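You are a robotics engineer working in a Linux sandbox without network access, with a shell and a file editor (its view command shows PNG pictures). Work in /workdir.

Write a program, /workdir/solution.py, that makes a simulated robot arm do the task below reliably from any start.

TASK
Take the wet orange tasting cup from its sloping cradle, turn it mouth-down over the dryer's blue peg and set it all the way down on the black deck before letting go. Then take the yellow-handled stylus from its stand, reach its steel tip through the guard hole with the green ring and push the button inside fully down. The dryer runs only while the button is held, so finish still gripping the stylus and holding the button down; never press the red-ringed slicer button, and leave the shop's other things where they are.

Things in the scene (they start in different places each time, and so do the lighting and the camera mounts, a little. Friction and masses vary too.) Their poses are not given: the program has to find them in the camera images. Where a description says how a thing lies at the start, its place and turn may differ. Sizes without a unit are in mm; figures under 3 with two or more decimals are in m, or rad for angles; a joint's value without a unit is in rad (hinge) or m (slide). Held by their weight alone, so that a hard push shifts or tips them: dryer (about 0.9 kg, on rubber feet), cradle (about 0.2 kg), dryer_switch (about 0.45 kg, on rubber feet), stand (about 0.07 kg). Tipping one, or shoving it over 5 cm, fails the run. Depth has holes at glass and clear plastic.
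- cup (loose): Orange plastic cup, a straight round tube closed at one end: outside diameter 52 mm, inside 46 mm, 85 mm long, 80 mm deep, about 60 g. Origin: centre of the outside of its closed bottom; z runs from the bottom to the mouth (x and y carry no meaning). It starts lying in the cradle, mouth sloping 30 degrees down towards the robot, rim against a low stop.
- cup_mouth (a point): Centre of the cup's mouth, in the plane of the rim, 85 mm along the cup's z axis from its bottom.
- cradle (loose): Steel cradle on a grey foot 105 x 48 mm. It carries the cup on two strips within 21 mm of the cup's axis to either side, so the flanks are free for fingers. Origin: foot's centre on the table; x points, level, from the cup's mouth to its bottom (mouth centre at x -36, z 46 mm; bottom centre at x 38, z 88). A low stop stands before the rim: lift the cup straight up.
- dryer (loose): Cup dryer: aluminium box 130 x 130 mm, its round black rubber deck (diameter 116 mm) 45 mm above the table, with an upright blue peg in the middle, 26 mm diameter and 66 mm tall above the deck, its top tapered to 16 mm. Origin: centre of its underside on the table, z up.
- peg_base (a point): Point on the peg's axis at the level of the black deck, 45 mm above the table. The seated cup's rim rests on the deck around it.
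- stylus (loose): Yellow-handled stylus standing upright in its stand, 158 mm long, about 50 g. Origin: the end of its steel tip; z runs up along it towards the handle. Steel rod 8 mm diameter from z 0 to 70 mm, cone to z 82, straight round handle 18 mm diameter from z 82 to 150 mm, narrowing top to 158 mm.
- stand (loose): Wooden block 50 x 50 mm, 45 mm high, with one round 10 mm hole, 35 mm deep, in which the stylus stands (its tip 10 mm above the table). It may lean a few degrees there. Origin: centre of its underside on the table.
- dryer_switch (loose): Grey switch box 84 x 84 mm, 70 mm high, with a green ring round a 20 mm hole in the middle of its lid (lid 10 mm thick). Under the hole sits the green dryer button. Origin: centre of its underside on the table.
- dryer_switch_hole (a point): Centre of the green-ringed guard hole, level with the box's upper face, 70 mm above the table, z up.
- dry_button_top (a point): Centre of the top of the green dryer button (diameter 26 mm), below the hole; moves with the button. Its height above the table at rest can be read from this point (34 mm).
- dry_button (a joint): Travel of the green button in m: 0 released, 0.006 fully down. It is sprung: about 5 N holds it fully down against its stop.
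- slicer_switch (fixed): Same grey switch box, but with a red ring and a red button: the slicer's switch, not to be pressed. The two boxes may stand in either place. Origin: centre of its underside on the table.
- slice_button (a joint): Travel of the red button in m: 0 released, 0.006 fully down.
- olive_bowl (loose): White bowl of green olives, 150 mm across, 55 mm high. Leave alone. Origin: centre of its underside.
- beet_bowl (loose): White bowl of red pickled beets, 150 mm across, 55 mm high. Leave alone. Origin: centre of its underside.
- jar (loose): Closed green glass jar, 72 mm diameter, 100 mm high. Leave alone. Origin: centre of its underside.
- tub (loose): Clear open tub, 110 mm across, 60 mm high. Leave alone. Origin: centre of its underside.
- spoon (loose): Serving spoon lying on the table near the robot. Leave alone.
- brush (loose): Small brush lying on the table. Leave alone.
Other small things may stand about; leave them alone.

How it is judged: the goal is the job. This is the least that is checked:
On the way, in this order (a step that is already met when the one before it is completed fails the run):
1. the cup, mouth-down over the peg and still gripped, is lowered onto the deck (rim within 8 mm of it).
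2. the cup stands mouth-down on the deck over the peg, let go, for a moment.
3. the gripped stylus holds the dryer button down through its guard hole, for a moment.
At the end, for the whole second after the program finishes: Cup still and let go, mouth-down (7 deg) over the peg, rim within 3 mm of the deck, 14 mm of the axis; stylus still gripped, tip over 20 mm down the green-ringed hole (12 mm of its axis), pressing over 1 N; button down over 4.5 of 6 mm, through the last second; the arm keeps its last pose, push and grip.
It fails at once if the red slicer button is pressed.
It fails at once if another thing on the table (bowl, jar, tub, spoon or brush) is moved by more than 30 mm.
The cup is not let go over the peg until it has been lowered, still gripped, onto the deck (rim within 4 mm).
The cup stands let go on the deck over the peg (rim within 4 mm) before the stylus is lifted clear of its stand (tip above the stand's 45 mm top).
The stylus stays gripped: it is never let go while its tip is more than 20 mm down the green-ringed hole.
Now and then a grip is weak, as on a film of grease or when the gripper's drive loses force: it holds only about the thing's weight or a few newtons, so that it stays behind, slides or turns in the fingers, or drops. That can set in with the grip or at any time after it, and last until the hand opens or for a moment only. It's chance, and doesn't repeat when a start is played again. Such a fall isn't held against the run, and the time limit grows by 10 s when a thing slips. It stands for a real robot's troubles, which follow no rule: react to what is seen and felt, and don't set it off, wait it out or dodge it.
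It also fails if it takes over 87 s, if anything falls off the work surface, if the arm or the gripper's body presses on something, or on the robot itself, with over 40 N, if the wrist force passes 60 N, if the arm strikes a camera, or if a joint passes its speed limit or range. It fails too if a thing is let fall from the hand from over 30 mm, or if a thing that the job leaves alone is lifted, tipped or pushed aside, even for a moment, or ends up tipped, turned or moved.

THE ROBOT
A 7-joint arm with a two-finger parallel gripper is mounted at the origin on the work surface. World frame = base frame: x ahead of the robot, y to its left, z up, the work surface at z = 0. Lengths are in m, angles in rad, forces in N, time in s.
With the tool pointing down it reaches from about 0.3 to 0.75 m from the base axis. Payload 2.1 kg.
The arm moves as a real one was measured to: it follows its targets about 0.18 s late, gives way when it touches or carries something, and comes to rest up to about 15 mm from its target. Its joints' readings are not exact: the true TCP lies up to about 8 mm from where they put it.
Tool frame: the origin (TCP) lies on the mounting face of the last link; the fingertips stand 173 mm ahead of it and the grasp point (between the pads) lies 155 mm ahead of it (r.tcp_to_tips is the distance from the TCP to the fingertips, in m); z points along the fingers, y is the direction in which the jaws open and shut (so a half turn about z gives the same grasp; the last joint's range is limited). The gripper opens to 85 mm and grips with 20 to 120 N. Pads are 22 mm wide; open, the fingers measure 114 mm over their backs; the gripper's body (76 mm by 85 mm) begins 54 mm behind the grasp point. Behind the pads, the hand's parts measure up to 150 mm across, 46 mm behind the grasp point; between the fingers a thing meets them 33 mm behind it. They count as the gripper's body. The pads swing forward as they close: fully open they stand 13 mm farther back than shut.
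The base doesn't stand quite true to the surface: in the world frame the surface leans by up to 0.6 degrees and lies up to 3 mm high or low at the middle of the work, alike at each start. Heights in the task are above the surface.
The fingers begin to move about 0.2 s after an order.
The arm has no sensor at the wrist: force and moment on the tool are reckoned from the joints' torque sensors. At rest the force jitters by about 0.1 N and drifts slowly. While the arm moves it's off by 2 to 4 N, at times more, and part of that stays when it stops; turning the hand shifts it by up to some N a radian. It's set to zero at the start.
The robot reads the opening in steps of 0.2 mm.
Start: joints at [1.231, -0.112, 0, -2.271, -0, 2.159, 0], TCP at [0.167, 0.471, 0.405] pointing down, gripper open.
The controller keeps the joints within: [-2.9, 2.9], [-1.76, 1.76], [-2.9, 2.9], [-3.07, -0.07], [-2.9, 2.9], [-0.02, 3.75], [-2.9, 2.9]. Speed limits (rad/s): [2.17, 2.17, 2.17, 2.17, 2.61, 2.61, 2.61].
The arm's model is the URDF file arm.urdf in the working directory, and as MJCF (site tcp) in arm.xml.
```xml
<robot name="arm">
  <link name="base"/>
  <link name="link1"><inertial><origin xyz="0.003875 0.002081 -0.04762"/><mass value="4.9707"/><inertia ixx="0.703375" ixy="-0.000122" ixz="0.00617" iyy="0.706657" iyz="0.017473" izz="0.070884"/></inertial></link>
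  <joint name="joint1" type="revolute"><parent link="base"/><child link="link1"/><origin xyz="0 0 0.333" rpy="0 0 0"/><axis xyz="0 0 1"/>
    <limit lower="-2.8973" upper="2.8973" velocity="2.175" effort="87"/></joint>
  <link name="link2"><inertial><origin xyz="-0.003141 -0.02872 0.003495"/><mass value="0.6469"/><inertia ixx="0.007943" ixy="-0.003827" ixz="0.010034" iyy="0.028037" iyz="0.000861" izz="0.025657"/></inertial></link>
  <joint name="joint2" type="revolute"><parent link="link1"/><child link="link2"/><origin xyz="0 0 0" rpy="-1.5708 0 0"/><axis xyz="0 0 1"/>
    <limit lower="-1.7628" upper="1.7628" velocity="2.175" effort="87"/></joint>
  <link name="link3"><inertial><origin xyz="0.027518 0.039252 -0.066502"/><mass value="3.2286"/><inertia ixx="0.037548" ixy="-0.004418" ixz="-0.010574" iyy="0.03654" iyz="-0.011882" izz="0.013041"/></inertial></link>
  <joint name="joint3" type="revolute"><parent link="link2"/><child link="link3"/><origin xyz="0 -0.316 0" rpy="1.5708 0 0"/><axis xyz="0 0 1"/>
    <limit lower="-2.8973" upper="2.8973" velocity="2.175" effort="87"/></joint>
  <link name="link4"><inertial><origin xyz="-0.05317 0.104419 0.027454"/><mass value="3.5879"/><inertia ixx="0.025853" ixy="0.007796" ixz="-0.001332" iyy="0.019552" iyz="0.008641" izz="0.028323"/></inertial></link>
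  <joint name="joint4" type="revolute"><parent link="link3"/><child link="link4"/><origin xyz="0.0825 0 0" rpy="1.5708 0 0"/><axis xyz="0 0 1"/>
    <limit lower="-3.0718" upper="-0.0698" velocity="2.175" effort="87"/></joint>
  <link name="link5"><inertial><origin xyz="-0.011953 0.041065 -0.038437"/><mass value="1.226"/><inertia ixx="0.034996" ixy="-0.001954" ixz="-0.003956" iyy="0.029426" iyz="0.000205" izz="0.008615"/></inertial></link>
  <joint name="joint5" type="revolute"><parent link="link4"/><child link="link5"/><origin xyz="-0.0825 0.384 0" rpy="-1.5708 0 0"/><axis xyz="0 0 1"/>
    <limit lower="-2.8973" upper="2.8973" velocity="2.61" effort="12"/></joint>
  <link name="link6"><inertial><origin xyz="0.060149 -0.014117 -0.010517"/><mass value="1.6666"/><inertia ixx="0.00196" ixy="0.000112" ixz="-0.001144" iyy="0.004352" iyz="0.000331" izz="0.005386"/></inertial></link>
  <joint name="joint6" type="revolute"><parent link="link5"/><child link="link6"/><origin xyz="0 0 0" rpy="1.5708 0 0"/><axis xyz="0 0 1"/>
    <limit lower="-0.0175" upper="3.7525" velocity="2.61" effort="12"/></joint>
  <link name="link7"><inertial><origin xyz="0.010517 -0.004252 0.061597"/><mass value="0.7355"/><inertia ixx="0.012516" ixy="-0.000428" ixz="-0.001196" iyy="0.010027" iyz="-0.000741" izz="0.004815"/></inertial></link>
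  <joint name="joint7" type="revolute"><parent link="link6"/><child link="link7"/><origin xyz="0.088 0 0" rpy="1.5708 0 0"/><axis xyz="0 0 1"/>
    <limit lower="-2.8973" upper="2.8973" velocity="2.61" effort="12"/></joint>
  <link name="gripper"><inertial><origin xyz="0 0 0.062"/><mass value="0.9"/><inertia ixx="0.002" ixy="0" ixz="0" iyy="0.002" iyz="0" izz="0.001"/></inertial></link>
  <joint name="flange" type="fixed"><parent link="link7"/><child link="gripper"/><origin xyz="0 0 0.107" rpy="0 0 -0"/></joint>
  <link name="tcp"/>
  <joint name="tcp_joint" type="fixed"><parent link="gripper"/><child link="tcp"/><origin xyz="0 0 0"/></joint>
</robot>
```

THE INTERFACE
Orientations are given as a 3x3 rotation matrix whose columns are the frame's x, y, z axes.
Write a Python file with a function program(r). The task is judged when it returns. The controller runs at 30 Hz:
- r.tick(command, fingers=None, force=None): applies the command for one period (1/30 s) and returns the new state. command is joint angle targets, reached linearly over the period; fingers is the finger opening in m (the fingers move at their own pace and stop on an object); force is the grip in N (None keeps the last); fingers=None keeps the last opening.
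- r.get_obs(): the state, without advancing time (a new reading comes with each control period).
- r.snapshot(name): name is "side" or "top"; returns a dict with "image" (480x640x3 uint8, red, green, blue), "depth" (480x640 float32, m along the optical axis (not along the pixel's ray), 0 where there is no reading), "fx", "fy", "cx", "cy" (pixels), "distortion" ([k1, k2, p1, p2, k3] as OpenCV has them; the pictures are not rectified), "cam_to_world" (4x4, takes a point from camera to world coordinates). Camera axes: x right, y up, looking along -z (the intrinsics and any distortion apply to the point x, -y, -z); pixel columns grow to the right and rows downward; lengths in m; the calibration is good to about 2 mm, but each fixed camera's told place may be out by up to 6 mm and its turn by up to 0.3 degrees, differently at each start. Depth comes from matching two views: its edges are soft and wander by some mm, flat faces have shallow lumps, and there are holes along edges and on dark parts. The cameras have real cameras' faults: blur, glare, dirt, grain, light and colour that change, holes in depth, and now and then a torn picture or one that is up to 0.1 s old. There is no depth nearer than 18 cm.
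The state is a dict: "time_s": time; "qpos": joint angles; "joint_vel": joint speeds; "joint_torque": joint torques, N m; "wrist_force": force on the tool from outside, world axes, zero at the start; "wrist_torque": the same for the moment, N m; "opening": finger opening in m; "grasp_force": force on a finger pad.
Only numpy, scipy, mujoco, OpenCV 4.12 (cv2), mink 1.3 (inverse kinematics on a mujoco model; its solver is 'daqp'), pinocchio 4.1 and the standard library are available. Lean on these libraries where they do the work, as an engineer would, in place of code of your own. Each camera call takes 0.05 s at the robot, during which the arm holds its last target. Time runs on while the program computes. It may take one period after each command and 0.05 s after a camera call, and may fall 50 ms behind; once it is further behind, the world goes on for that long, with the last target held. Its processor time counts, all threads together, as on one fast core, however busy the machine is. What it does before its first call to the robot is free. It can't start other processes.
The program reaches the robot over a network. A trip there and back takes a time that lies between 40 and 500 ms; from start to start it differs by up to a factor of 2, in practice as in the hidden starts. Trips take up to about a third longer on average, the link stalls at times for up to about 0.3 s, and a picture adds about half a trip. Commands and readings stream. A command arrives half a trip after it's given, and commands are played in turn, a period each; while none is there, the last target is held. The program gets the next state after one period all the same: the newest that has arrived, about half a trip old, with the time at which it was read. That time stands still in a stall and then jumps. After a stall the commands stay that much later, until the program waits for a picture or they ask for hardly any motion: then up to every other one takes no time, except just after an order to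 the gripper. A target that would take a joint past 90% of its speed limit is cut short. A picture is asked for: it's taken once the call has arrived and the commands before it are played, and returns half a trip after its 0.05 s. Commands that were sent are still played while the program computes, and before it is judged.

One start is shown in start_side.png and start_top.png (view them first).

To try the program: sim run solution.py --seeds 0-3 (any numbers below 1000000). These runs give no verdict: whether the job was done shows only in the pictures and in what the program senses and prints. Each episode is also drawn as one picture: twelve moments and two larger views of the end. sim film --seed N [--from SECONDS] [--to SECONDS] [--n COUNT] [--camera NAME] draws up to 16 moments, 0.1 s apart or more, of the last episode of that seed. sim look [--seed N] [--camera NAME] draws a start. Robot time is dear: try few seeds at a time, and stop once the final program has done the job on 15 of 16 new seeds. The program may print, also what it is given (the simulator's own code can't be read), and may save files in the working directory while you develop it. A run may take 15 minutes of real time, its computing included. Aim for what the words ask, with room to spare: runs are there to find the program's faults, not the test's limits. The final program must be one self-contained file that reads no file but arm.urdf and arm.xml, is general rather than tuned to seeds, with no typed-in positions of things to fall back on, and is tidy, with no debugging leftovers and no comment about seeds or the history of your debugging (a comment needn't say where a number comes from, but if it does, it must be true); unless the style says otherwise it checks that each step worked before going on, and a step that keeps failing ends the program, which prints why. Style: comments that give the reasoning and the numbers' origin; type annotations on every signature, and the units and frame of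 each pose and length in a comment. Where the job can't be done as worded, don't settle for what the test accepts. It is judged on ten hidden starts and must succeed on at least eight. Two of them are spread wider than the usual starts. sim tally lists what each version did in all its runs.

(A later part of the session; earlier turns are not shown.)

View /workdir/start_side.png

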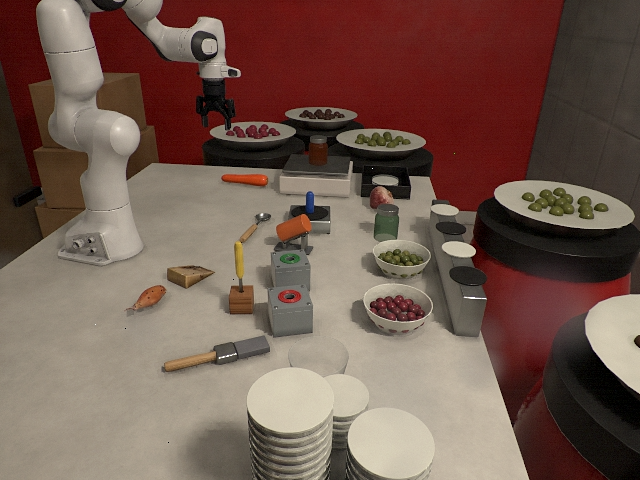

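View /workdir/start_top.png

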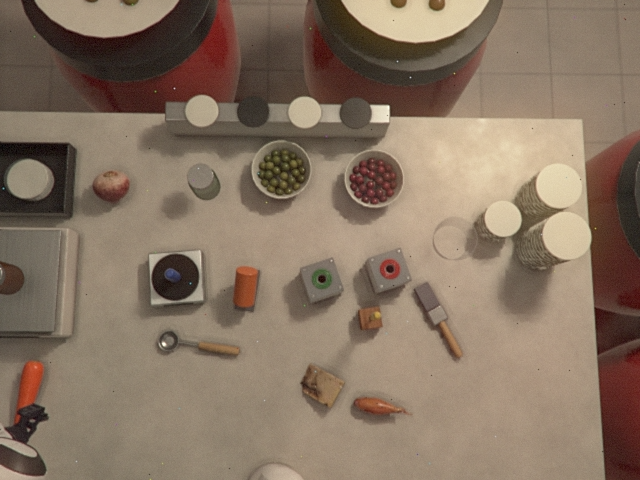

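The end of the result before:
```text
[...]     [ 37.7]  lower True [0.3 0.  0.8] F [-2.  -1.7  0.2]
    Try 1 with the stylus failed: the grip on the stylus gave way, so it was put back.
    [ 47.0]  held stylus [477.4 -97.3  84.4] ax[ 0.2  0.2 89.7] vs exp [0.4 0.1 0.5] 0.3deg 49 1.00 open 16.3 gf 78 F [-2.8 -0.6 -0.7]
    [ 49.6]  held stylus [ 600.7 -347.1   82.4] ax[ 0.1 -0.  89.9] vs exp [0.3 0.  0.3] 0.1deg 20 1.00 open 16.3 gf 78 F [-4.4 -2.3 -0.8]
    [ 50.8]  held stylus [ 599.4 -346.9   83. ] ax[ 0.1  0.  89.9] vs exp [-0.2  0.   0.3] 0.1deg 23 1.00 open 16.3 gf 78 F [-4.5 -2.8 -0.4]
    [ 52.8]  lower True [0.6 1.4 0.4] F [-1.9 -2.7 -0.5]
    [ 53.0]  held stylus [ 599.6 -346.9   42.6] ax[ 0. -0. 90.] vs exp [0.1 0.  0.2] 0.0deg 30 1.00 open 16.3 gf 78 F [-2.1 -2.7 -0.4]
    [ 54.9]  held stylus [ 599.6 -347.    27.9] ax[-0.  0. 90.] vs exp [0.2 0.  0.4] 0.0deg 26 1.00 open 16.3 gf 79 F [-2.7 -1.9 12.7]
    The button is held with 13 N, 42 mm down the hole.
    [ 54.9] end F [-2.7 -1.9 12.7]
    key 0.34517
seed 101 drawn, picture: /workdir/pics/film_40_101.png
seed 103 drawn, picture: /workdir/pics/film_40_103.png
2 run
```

```bash
cd /workdir && sim run solution.py --seeds 200-203
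```

```text
seed 200: ran (50.44 s, 2.2 s of it while the program computed)
  peaks (forces smoothed over 0.04 s; joint_speed as a share of its limit): {'wrist_N': 14.3, 'joint_speed': 0.62}
  printed:
    The cup stands on the deck, 1 mm off the peg's axis.
    The button is held with 14 N, 42 mm down the hole.
seed 201: ran (45.73 s, 2.22 s of it while the program computed)
  peaks (forces smoothed over 0.04 s; joint_speed as a share of its limit): {'wrist_N': 14.61, 'joint_speed': 0.62}
  printed:
    The cup stands on the deck, 0 mm off the peg's axis.
    The button is held with 16 N, 41 mm down the hole.
seed 202: ran (48.29 s, 2.61 s of it while the program computed)
  peaks (forces smoothed over 0.04 s; joint_speed as a share of its limit): {'wrist_N': 14.13, 'joint_speed': 0.62}
  printed:
    The cup stands on the deck, 2 mm off the peg's axis.
    The button is held with 15 N, 42 mm down the hole.
seed 203: ran (47.33 s, 1.68 s of it while the program computed)
  peaks (forces smoothed over 0.04 s; joint_speed as a share of its limit): {'wrist_N': 14.08, 'joint_speed': 0.59}
  printed:
    The cup stands on the deck, 1 mm off the peg's axis.
    The button is held with 15 N, 42 mm down the hole.
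seed 200 drawn, picture: /workdir/pics/film_44_200.png
seed 201 drawn, picture: /workdir/pics/film_44_201.png
seed 202 drawn, picture: /workdir/pics/film_44_202.png
seed 203 drawn, picture: /workdir/pics/film_44_203.png
4 run
```

```bash
cd /workdir && cat > dev/ends.py <<'E'
import sys,glob,cv2,numpy as np,os
rows=[]
for s in sys.argv[1:]:
    im=cv2.imread(max(glob.glob(f'pics/film_*_{s}.png'),key=os.path.getmtime))
    a=cv2.resize(im[:225,:300],(600,450),interpolation=cv2.INTER_CUBIC); cv2.putText(a,s,(500,30),0,1,(0,255,0),2)
    rows.append(np.hstack([a,im[675:1125,600:],im[675:1125,:600]])[60:400])
cv2.imwrite('pics/ends.png',np.vstack(rows))
E
python dev/ends.py 200 201 202 203
```

View /workdir/pics/ends.png

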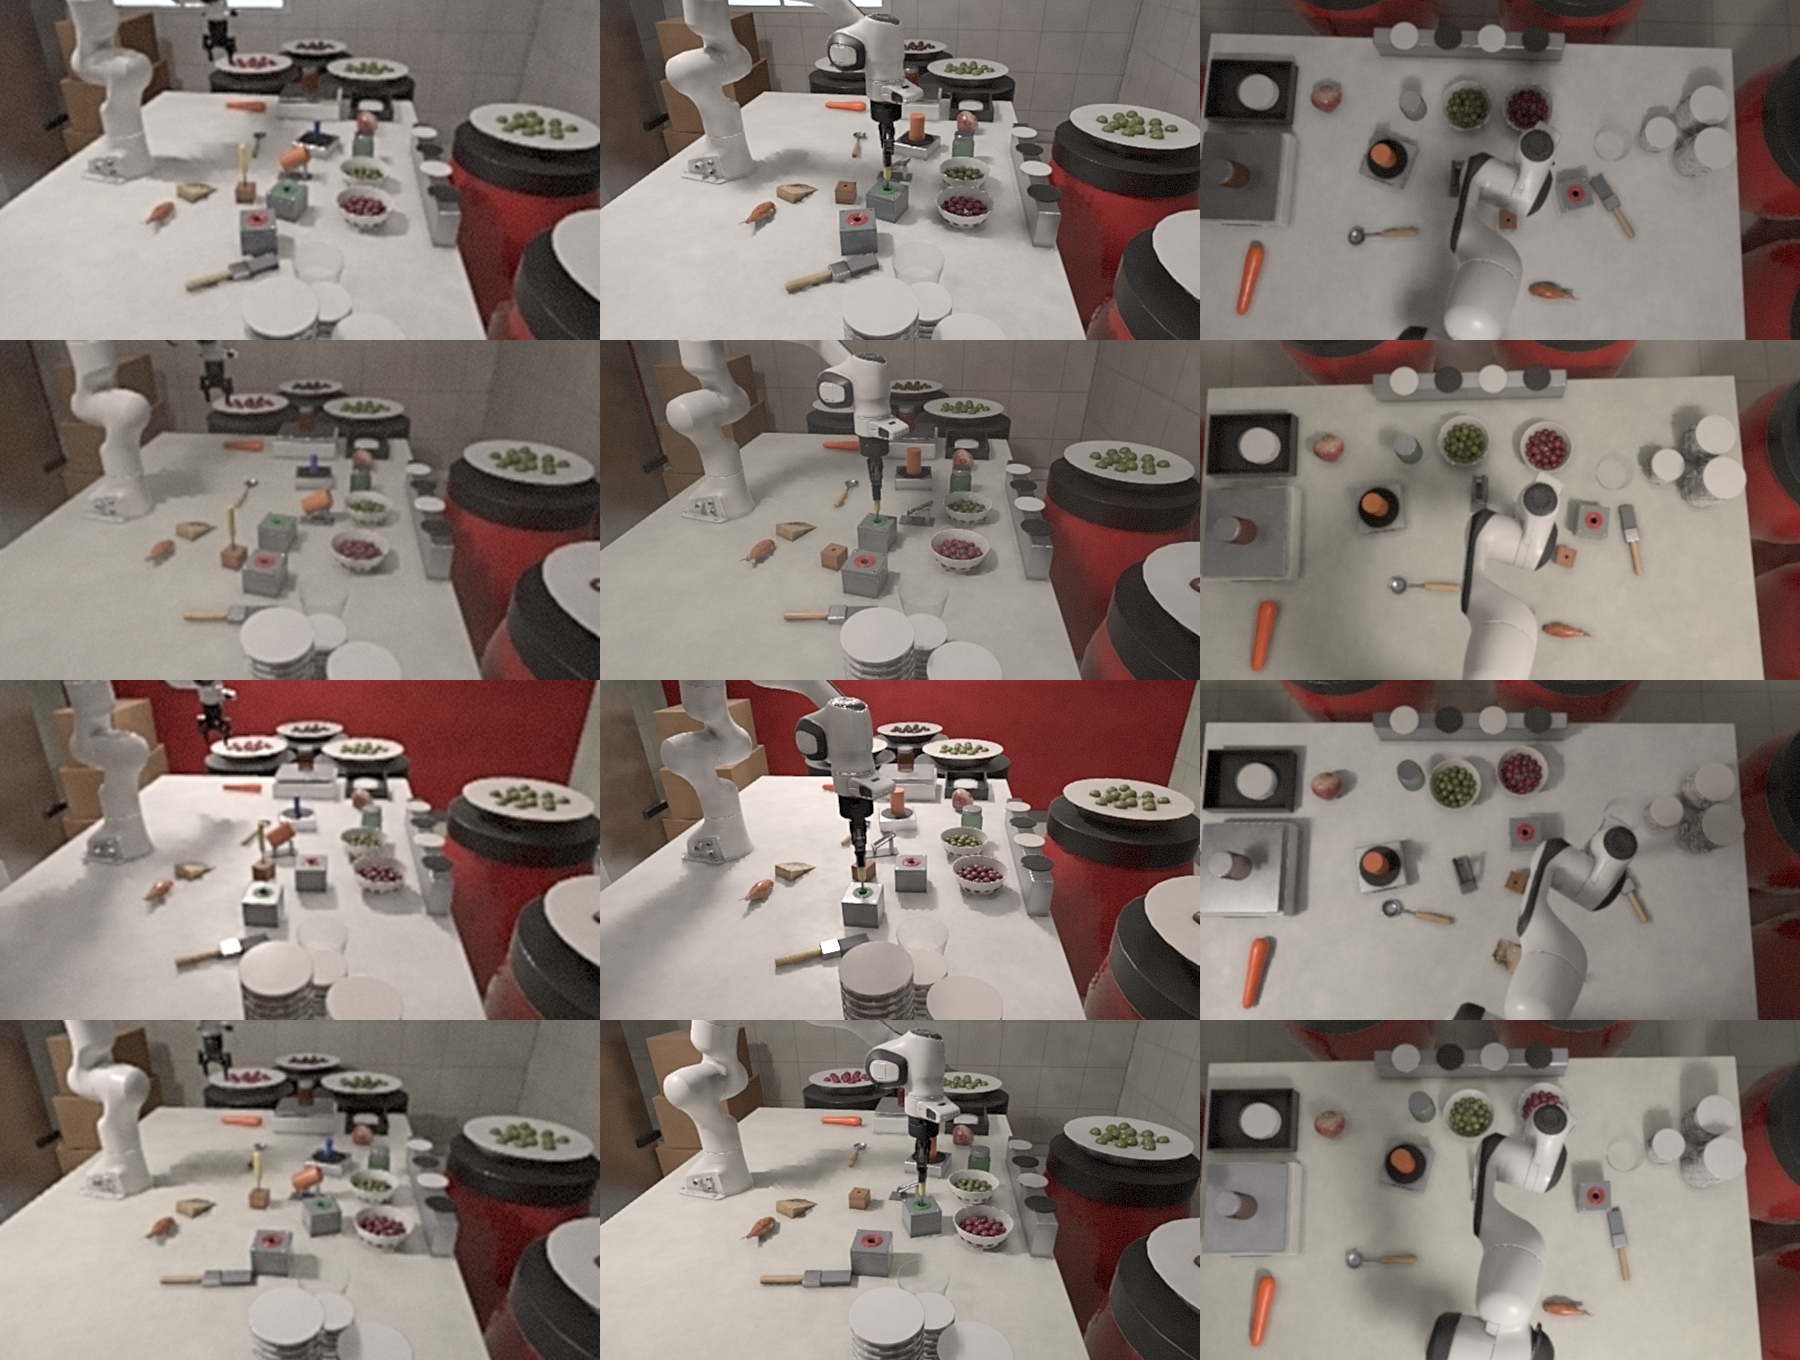

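```bash
cd /workdir && sim run solution.py --seeds 204-207 && python dev/ends.py 204 205 206 207
```

View /workdir/pics/ends.png

```text
seed 204: ran (50.38 s, 4.43 s of it while the program computed)
  peaks (forces smoothed over 0.04 s; joint_speed as a share of its limit): {'wrist_N': 14.19, 'joint_speed': 0.61}
  printed:
    The cup stands on the deck, 3 mm off the peg's axis.
    The button is held with 15 N, 42 mm down the hole.
seed 205: ran (47.61 s, 3.38 s of it while the program computed)
  peaks (forces smoothed over 0.04 s; joint_speed as a share of its limit): {'wrist_N': 14.15, 'joint_speed': 0.6}
  printed:
    The cup cannot be made out in the hand; going by touch.
    The cup stands on the deck, 1 mm off the peg's axis.
    The button is held with 14 N, 43 mm down the hole.
seed 206: ran (49.21 s, 1.88 s of it while the program computed)
  peaks (forces smoothed over 0.04 s; joint_speed as a share of its limit): {'wrist_N': 14.05, 'joint_speed': 0.61}
  printed:
    The cup stands on the deck, 2 mm off the peg's axis.
    The button is held with 14 N, 42 mm down the hole.
seed 207: ran (52.01 s, 3.43 s of it while the program computed)
  peaks (forces smoothed over 0.04 s; joint_speed as a share of its limit): {'wrist_N': 13.88, 'joint_speed': 0.57}
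  printed:
    The cup stands on the deck, 2 mm off the peg's axis.
    The button is held with 14 N, 44 mm down the hole.
seed 204 drawn, picture: /workdir/pics/film_48_204.png
seed 205 drawn, picture: /workdir/pics/film_48_205.png
seed 206 drawn, picture: /workdir/pics/film_48_206.png
seed 207 drawn, picture: /workdir/pics/film_48_207.png
4 run
```

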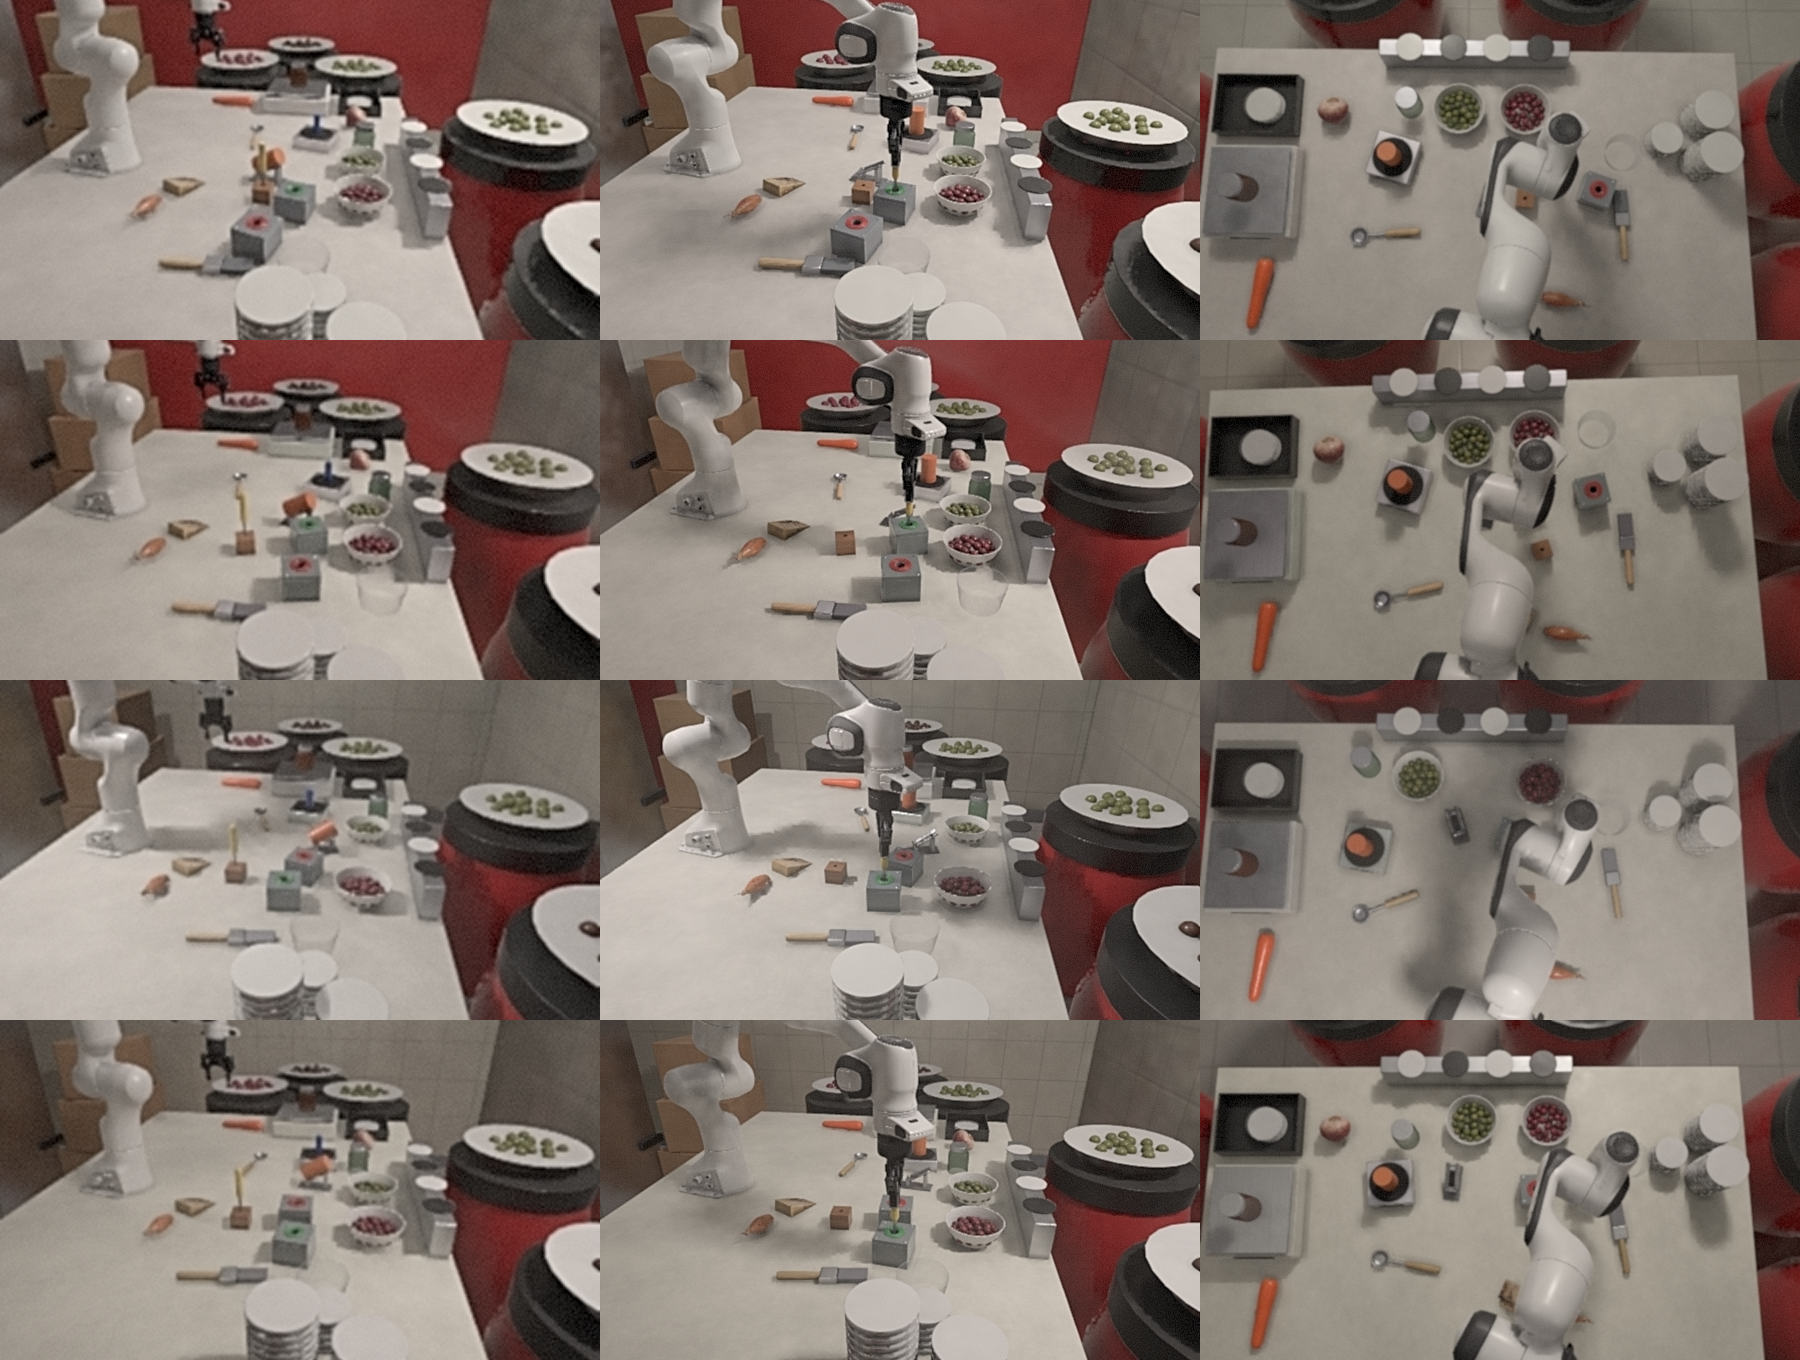

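```bash
cd /workdir && sim run solution.py --seeds 208-211 && python dev/ends.py 208 209 210 211
```

View /workdir/pics/ends.png

```text
seed 208: ran (50.57 s, 2.76 s of it while the program computed)
  peaks (forces smoothed over 0.04 s; joint_speed as a share of its limit): {'wrist_N': 13.75, 'joint_speed': 0.54}
  printed:
    The cup stands on the deck, 1 mm off the peg's axis.
    The button is held with 14 N, 43 mm down the hole.
seed 209: ran (48.24 s, 4.39 s of it while the program computed)
  peaks (forces smoothed over 0.04 s; joint_speed as a share of its limit): {'wrist_N': 13.58, 'joint_speed': 0.52}
  printed:
    The cup stands on the deck, 2 mm off the peg's axis.
    The button is held with 14 N, 41 mm down the hole.
seed 210: ran (49.57 s, 4.23 s of it while the program computed)
  peaks (forces smoothed over 0.04 s; joint_speed as a share of its limit): {'wrist_N': 14.4, 'joint_speed': 0.61}
  printed:
    The cup stands on the deck, 1 mm off the peg's axis.
    The button is held with 14 N, 42 mm down the hole.
seed 211: ran (43.01 s, 1.8 s of it while the program computed)
  peaks (forces smoothed over 0.04 s; joint_speed as a share of its limit): {'wrist_N': 13.64, 'joint_speed': 0.61}
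  printed:
    The cup stands on the deck, 4 mm off the peg's axis.
    The button is held with 13 N, 42 mm down the hole.
seed 208 drawn, picture: /workdir/pics/film_52_208.png
seed 209 drawn, picture: /workdir/pics/film_52_209.png
seed 210 drawn, picture: /workdir/pics/film_52_210.png
seed 211 drawn, picture: /workdir/pics/film_52_211.png
4 run
```

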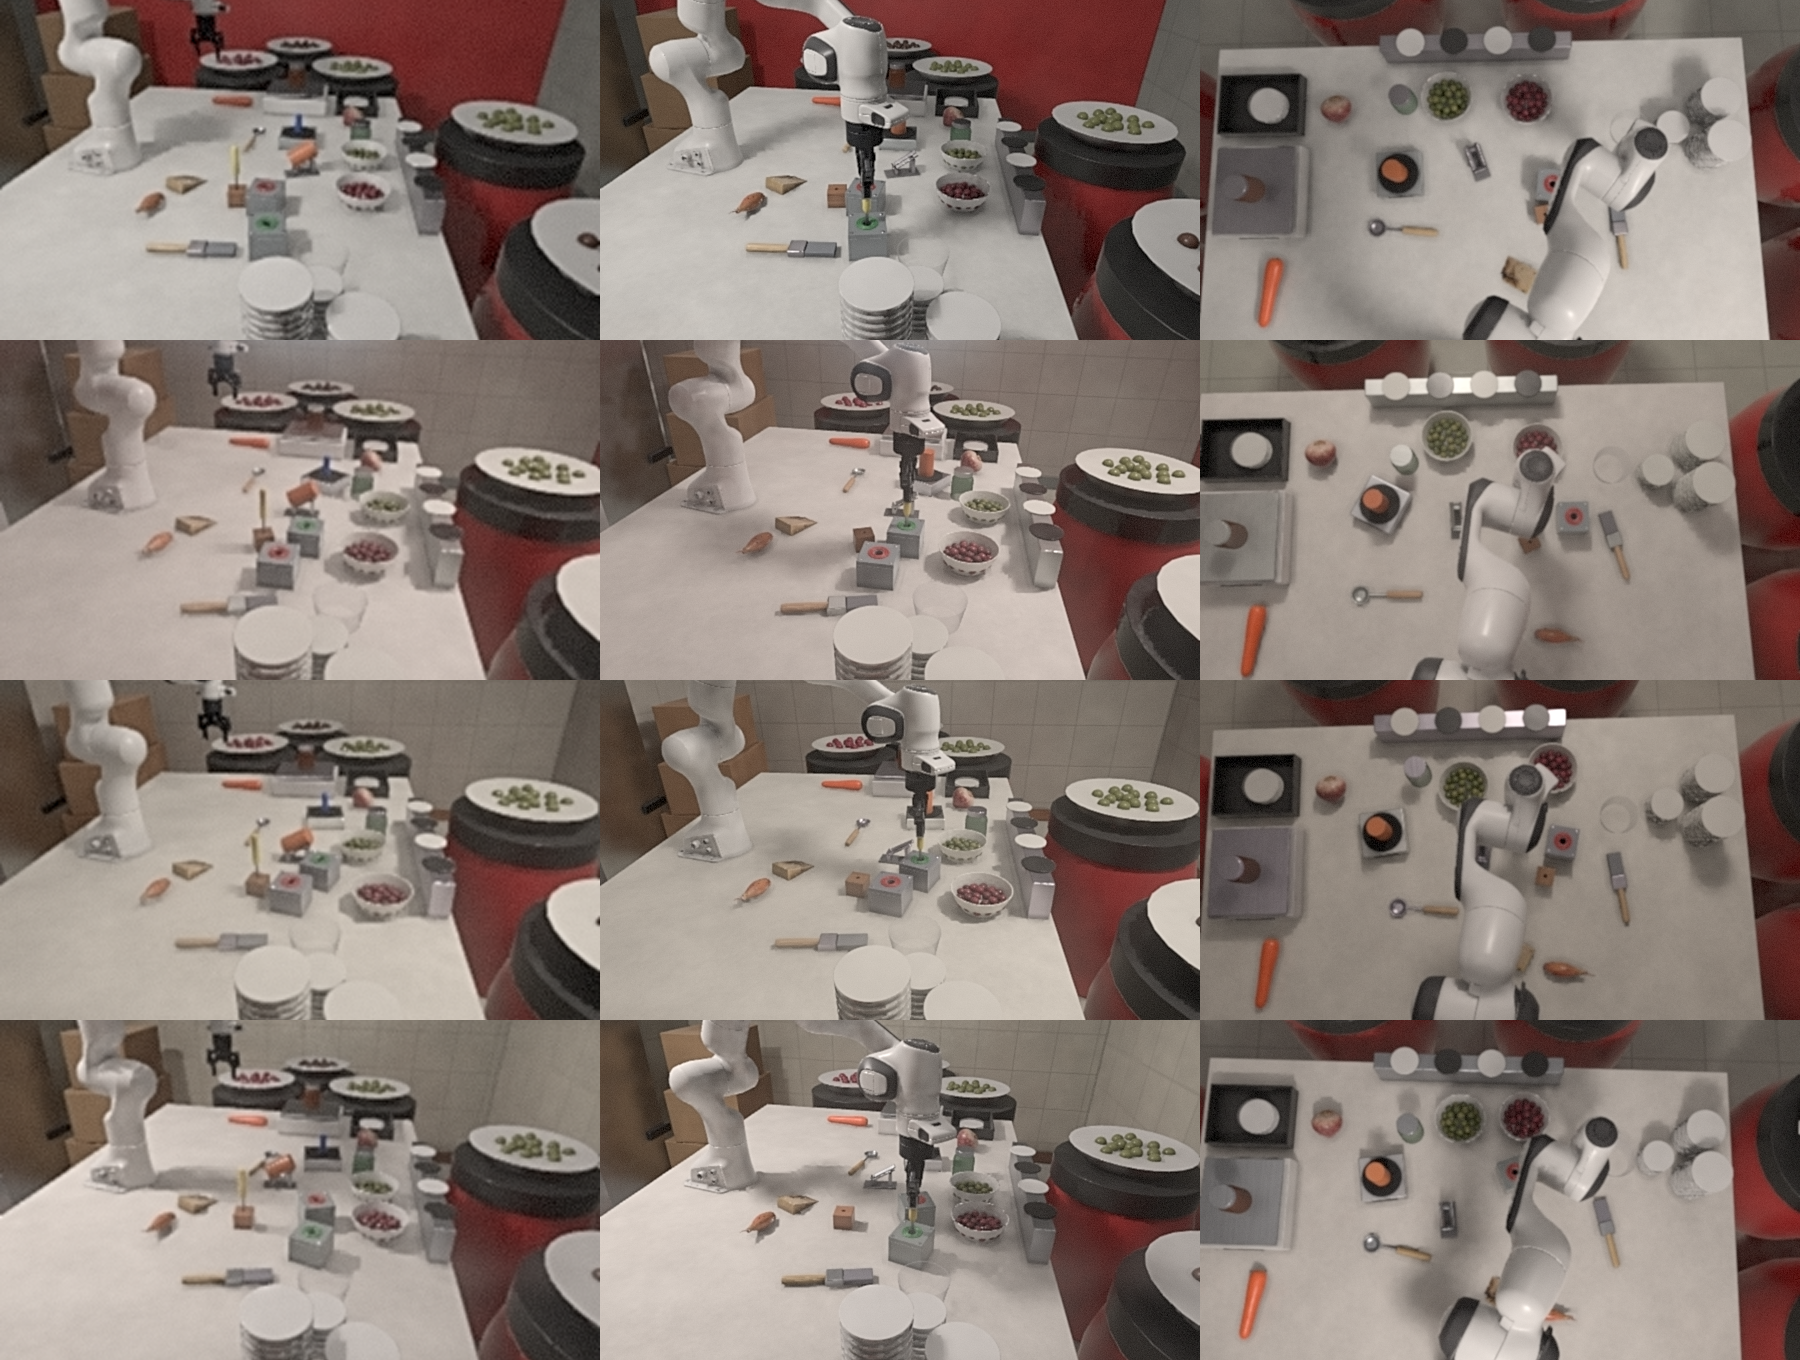

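```bash
cd /workdir && sim run solution.py --seeds 212-215 && python dev/ends.py 212 213 214 215; md5sum solution.py; sim tally
```

View /workdir/pics/ends.png

```text
seed 212: ran (42.64 s, 1.42 s of it while the program computed)
  peaks (forces smoothed over 0.04 s; joint_speed as a share of its limit): {'wrist_N': 14.03, 'joint_speed': 0.61}
  printed:
    The cup stands on the deck, 1 mm off the peg's axis.
    The button is held with 15 N, 42 mm down the hole.
seed 213: ran (57.31 s, 4.16 s of it while the program computed)
  peaks (forces smoothed over 0.04 s; joint_speed as a share of its limit): {'wrist_N': 14.01, 'joint_speed': 0.56}
  printed:
    The cup stands on the deck, 1 mm off the peg's axis.
    Try 1 with the stylus failed: the grip on the stylus gave way, so it was put back.
    The button is held with 14 N, 42 mm down the hole.
seed 214: ran (46.47 s, 2.02 s of it while the program computed)
  peaks (forces smoothed over 0.04 s; joint_speed as a share of its limit): {'wrist_N': 14.32, 'joint_speed': 0.61}
  printed:
    The cup stands on the deck, 0 mm off the peg's axis.
    The button is held with 16 N, 42 mm down the hole.
seed 215: ran (44.18 s, 1.97 s of it while the program computed)
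  peaks (forces smoothed over 0.04 s; joint_speed as a share of its limit): {'wrist_N': 13.67, 'joint_speed': 0.62}
  printed:
    The cup stands on the deck, 4 mm off the peg's axis.
    The button is held with 13 N, 43 mm down the hole.
seed 212 drawn, picture: /workdir/pics/film_56_212.png
seed 213 drawn, picture: /workdir/pics/film_56_213.png
seed 214 drawn, picture: /workdir/pics/film_56_214.png
seed 215 drawn, picture: /workdir/pics/film_56_215.png
4 run
9c9154f6d85f9850a6ed9b90801955ac  solution.py
versions 1-9: 23 runs
version 10, dev/injB.py: 1 runs, on seeds 13; peak wrist force 6 N, highest fall 71 mm, largest shift of a thing to be left alone 9 mm
version 11, dev/injC.py: 1 runs, on seeds 10; peak wrist force 6 N, highest fall 78 mm, largest shift of a thing to be left alone 1 mm
version 12, dev/injA.py: 1 runs, on seeds 13; peak wrist force 6 N, highest fall 71 mm, largest shift of a thing to be left alone 13 mm
version 13, dev/injB.py: 1 runs, on seeds 10; peak wrist force 12 N, highest fall 102 mm, largest shift of a thing to be left alone 0 mm
version 14, dev/injA.py: 2 runs, on seeds 20-21; peak wrist force 14 N, highest fall 0 mm, largest shift of a thing to be left alone 1 mm
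version 15, dev/injA.py: 2 runs, on seeds 13,22; peak wrist force 10 N, highest fall 92 mm, largest shift of a thing to be left alone 12 mm
version 16, dev/injA.py: 1 runs, on seeds 22; peak wrist force 13 N, highest fall 37 mm, largest shift of a thing to be left alone 1 mm
version 17, solution.py: 4 runs, on seeds 100-103; peak wrist force 14 N, highest fall 0 mm, largest shift of a thing to be left alone 2 mm
version 18, dev/injA.py: 1 runs, on seeds 101; peak wrist force 6 N, highest fall 0 mm, largest shift of a thing to be left alone 0 mm
version 19, dev/run.py: 1 runs, on seeds 103; peak wrist force 13 N, highest fall 0 mm, largest shift of a thing to be left alone 2 mm
version 20, dev/run.py: 2 runs, on seeds 101,103; peak wrist force 14 N, highest fall 0 mm, largest shift of a thing to be left alone 2 mm
version 21, solution.py as it stands: 16 runs, on seeds 200-215; peak wrist force 15 N, highest fall 0 mm, largest shift of a thing to be left alone 2 mm
```

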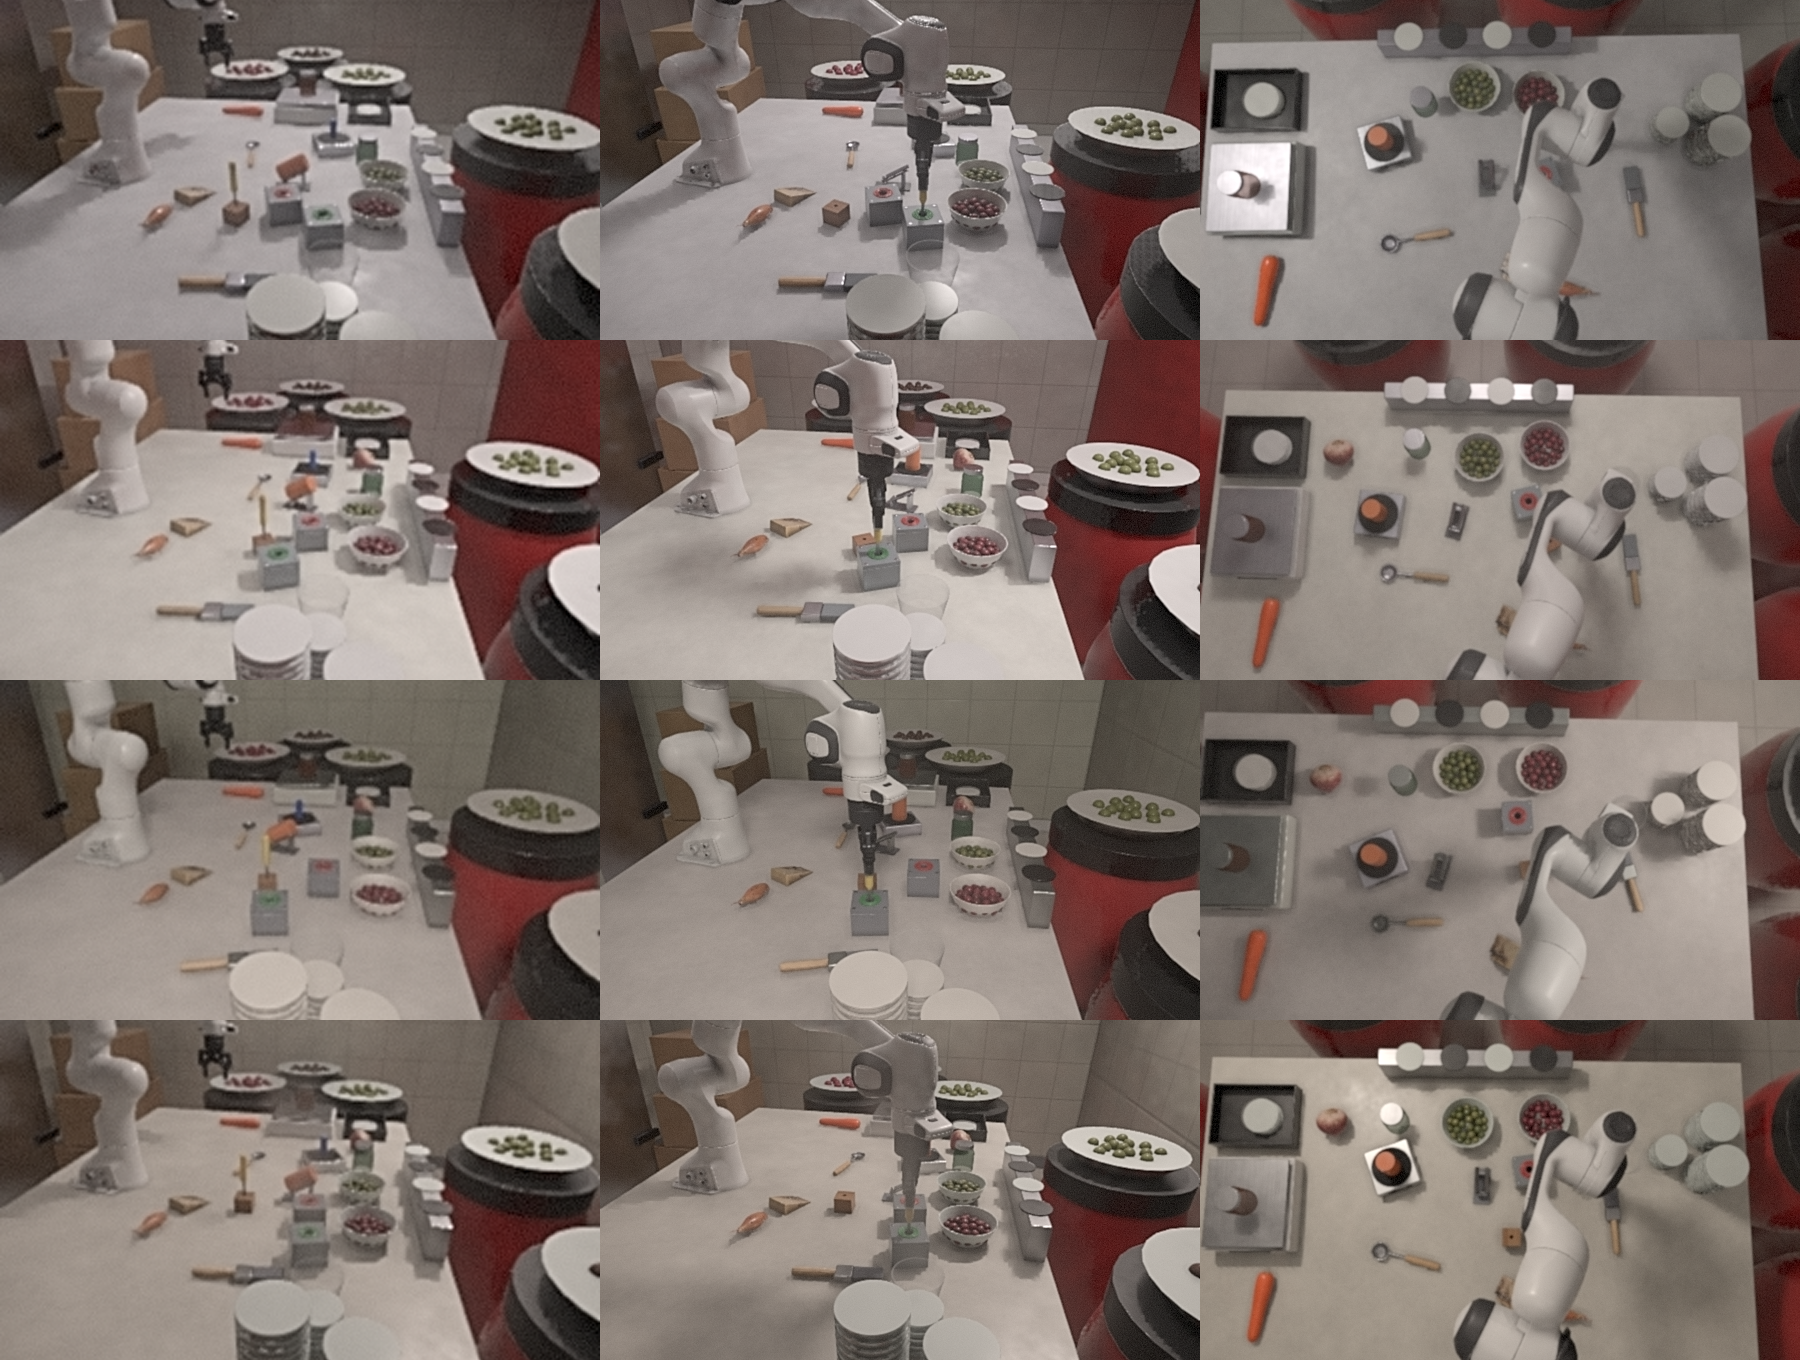

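```bash
cd /workdir && cat > /tmp/m.py <<'E'
import sys; sys.path.insert(0,'dev')
from vr import *
sh,log,fits,S=load('0.34517'); rows=[]
for cam in ('top','side'):
    F=[(o['time_s'],x) for m,o,x in sh if m==cam]; print(cam,[round(t,1) for t,_ in F])
    def g(x):
        a=cv2.GaussianBlur(np.log(x['image'].astype(np.float32).mean(2)+10),(0,0),.9); return a-cv2.GaussianBlur(a,(0,0),5)
    row=[]
    for t,x in (F[4],F[-1]):
        a,b=g(F[0][1]),g(x); row.append(np.clip(128+400*np.dstack([a,b,b]),0,255).astype(np.uint8))
    rows.append(np.hstack(row))
cv2.imwrite('pics/vr.png',cv2.resize(np.vstack(rows),None,fx=1.5,fy=1.5,interpolation=cv2.INTER_CUBIC))
# least distance from the hand to anything but its load, over the logged run
from fake import Fake
r=Fake({n:[x for m,o,x in sh[:6] if m==n] for n in('top','side')}); j=r.job=Job(r); j.arm.base=shifted(j.arm.base,np.array([.002,.0075,-.005]))
c=j.clutter; far=np.ones(len(c),bool)
for p,rad in ((j.scene.peg,.1),(j.scene.hole,.07),(j.poses['stylus'][:3,3],.05),(j.poses['cup'][:3,3]+[.04,0,0],.07)): far&=np.linalg.norm(c[:,:2]-p[:2],axis=1)>rad
print(min((round(1e3*clearance(j.arm.at(o['qpos']),hand_boxes(o['opening'])+[WRIST],c[far])),round(o['time_s'],1)) for _,o,_ in log[::5]))
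E
OMP_NUM_THREADS=1 python /tmp/m.py
```

View /workdir/pics/vr.png

```text
top [0, 0.5, 1.0, 4.9, 4.9, 17.4, 19.0, 22.8, 25.6, 29.9, 40.6]
side [0.2, 0.7, 1.2, 4.9, 4.9, 13.4, 17.4, 19.0, 22.8, 25.6, 29.9, 36.5, 40.6, 46.7, 49.4, 50.6, 52.8, 54.7]
(22, 3.0)
```

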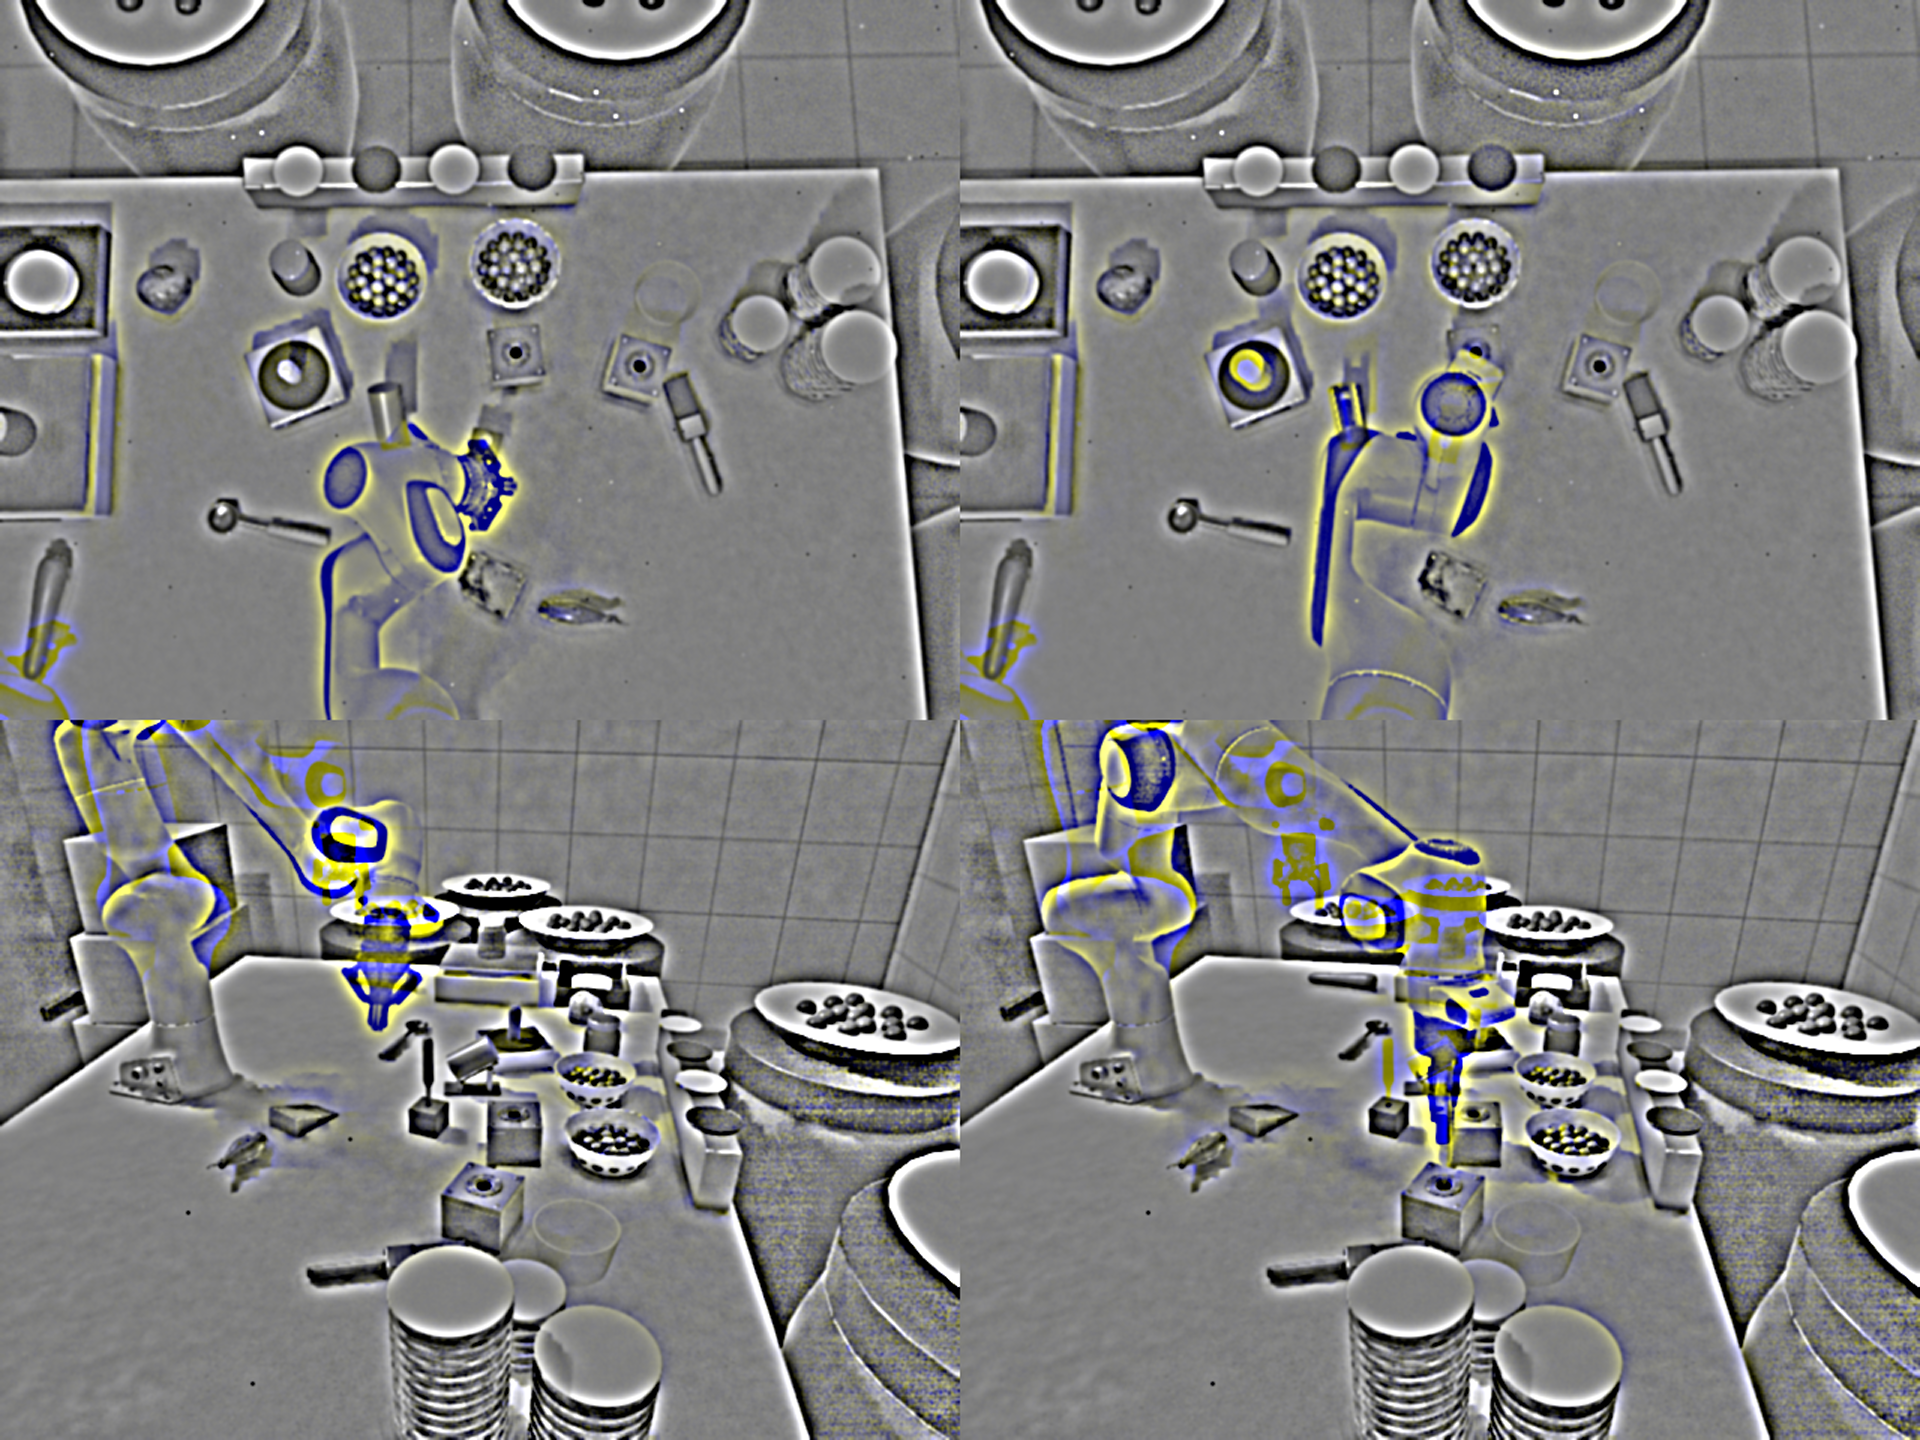

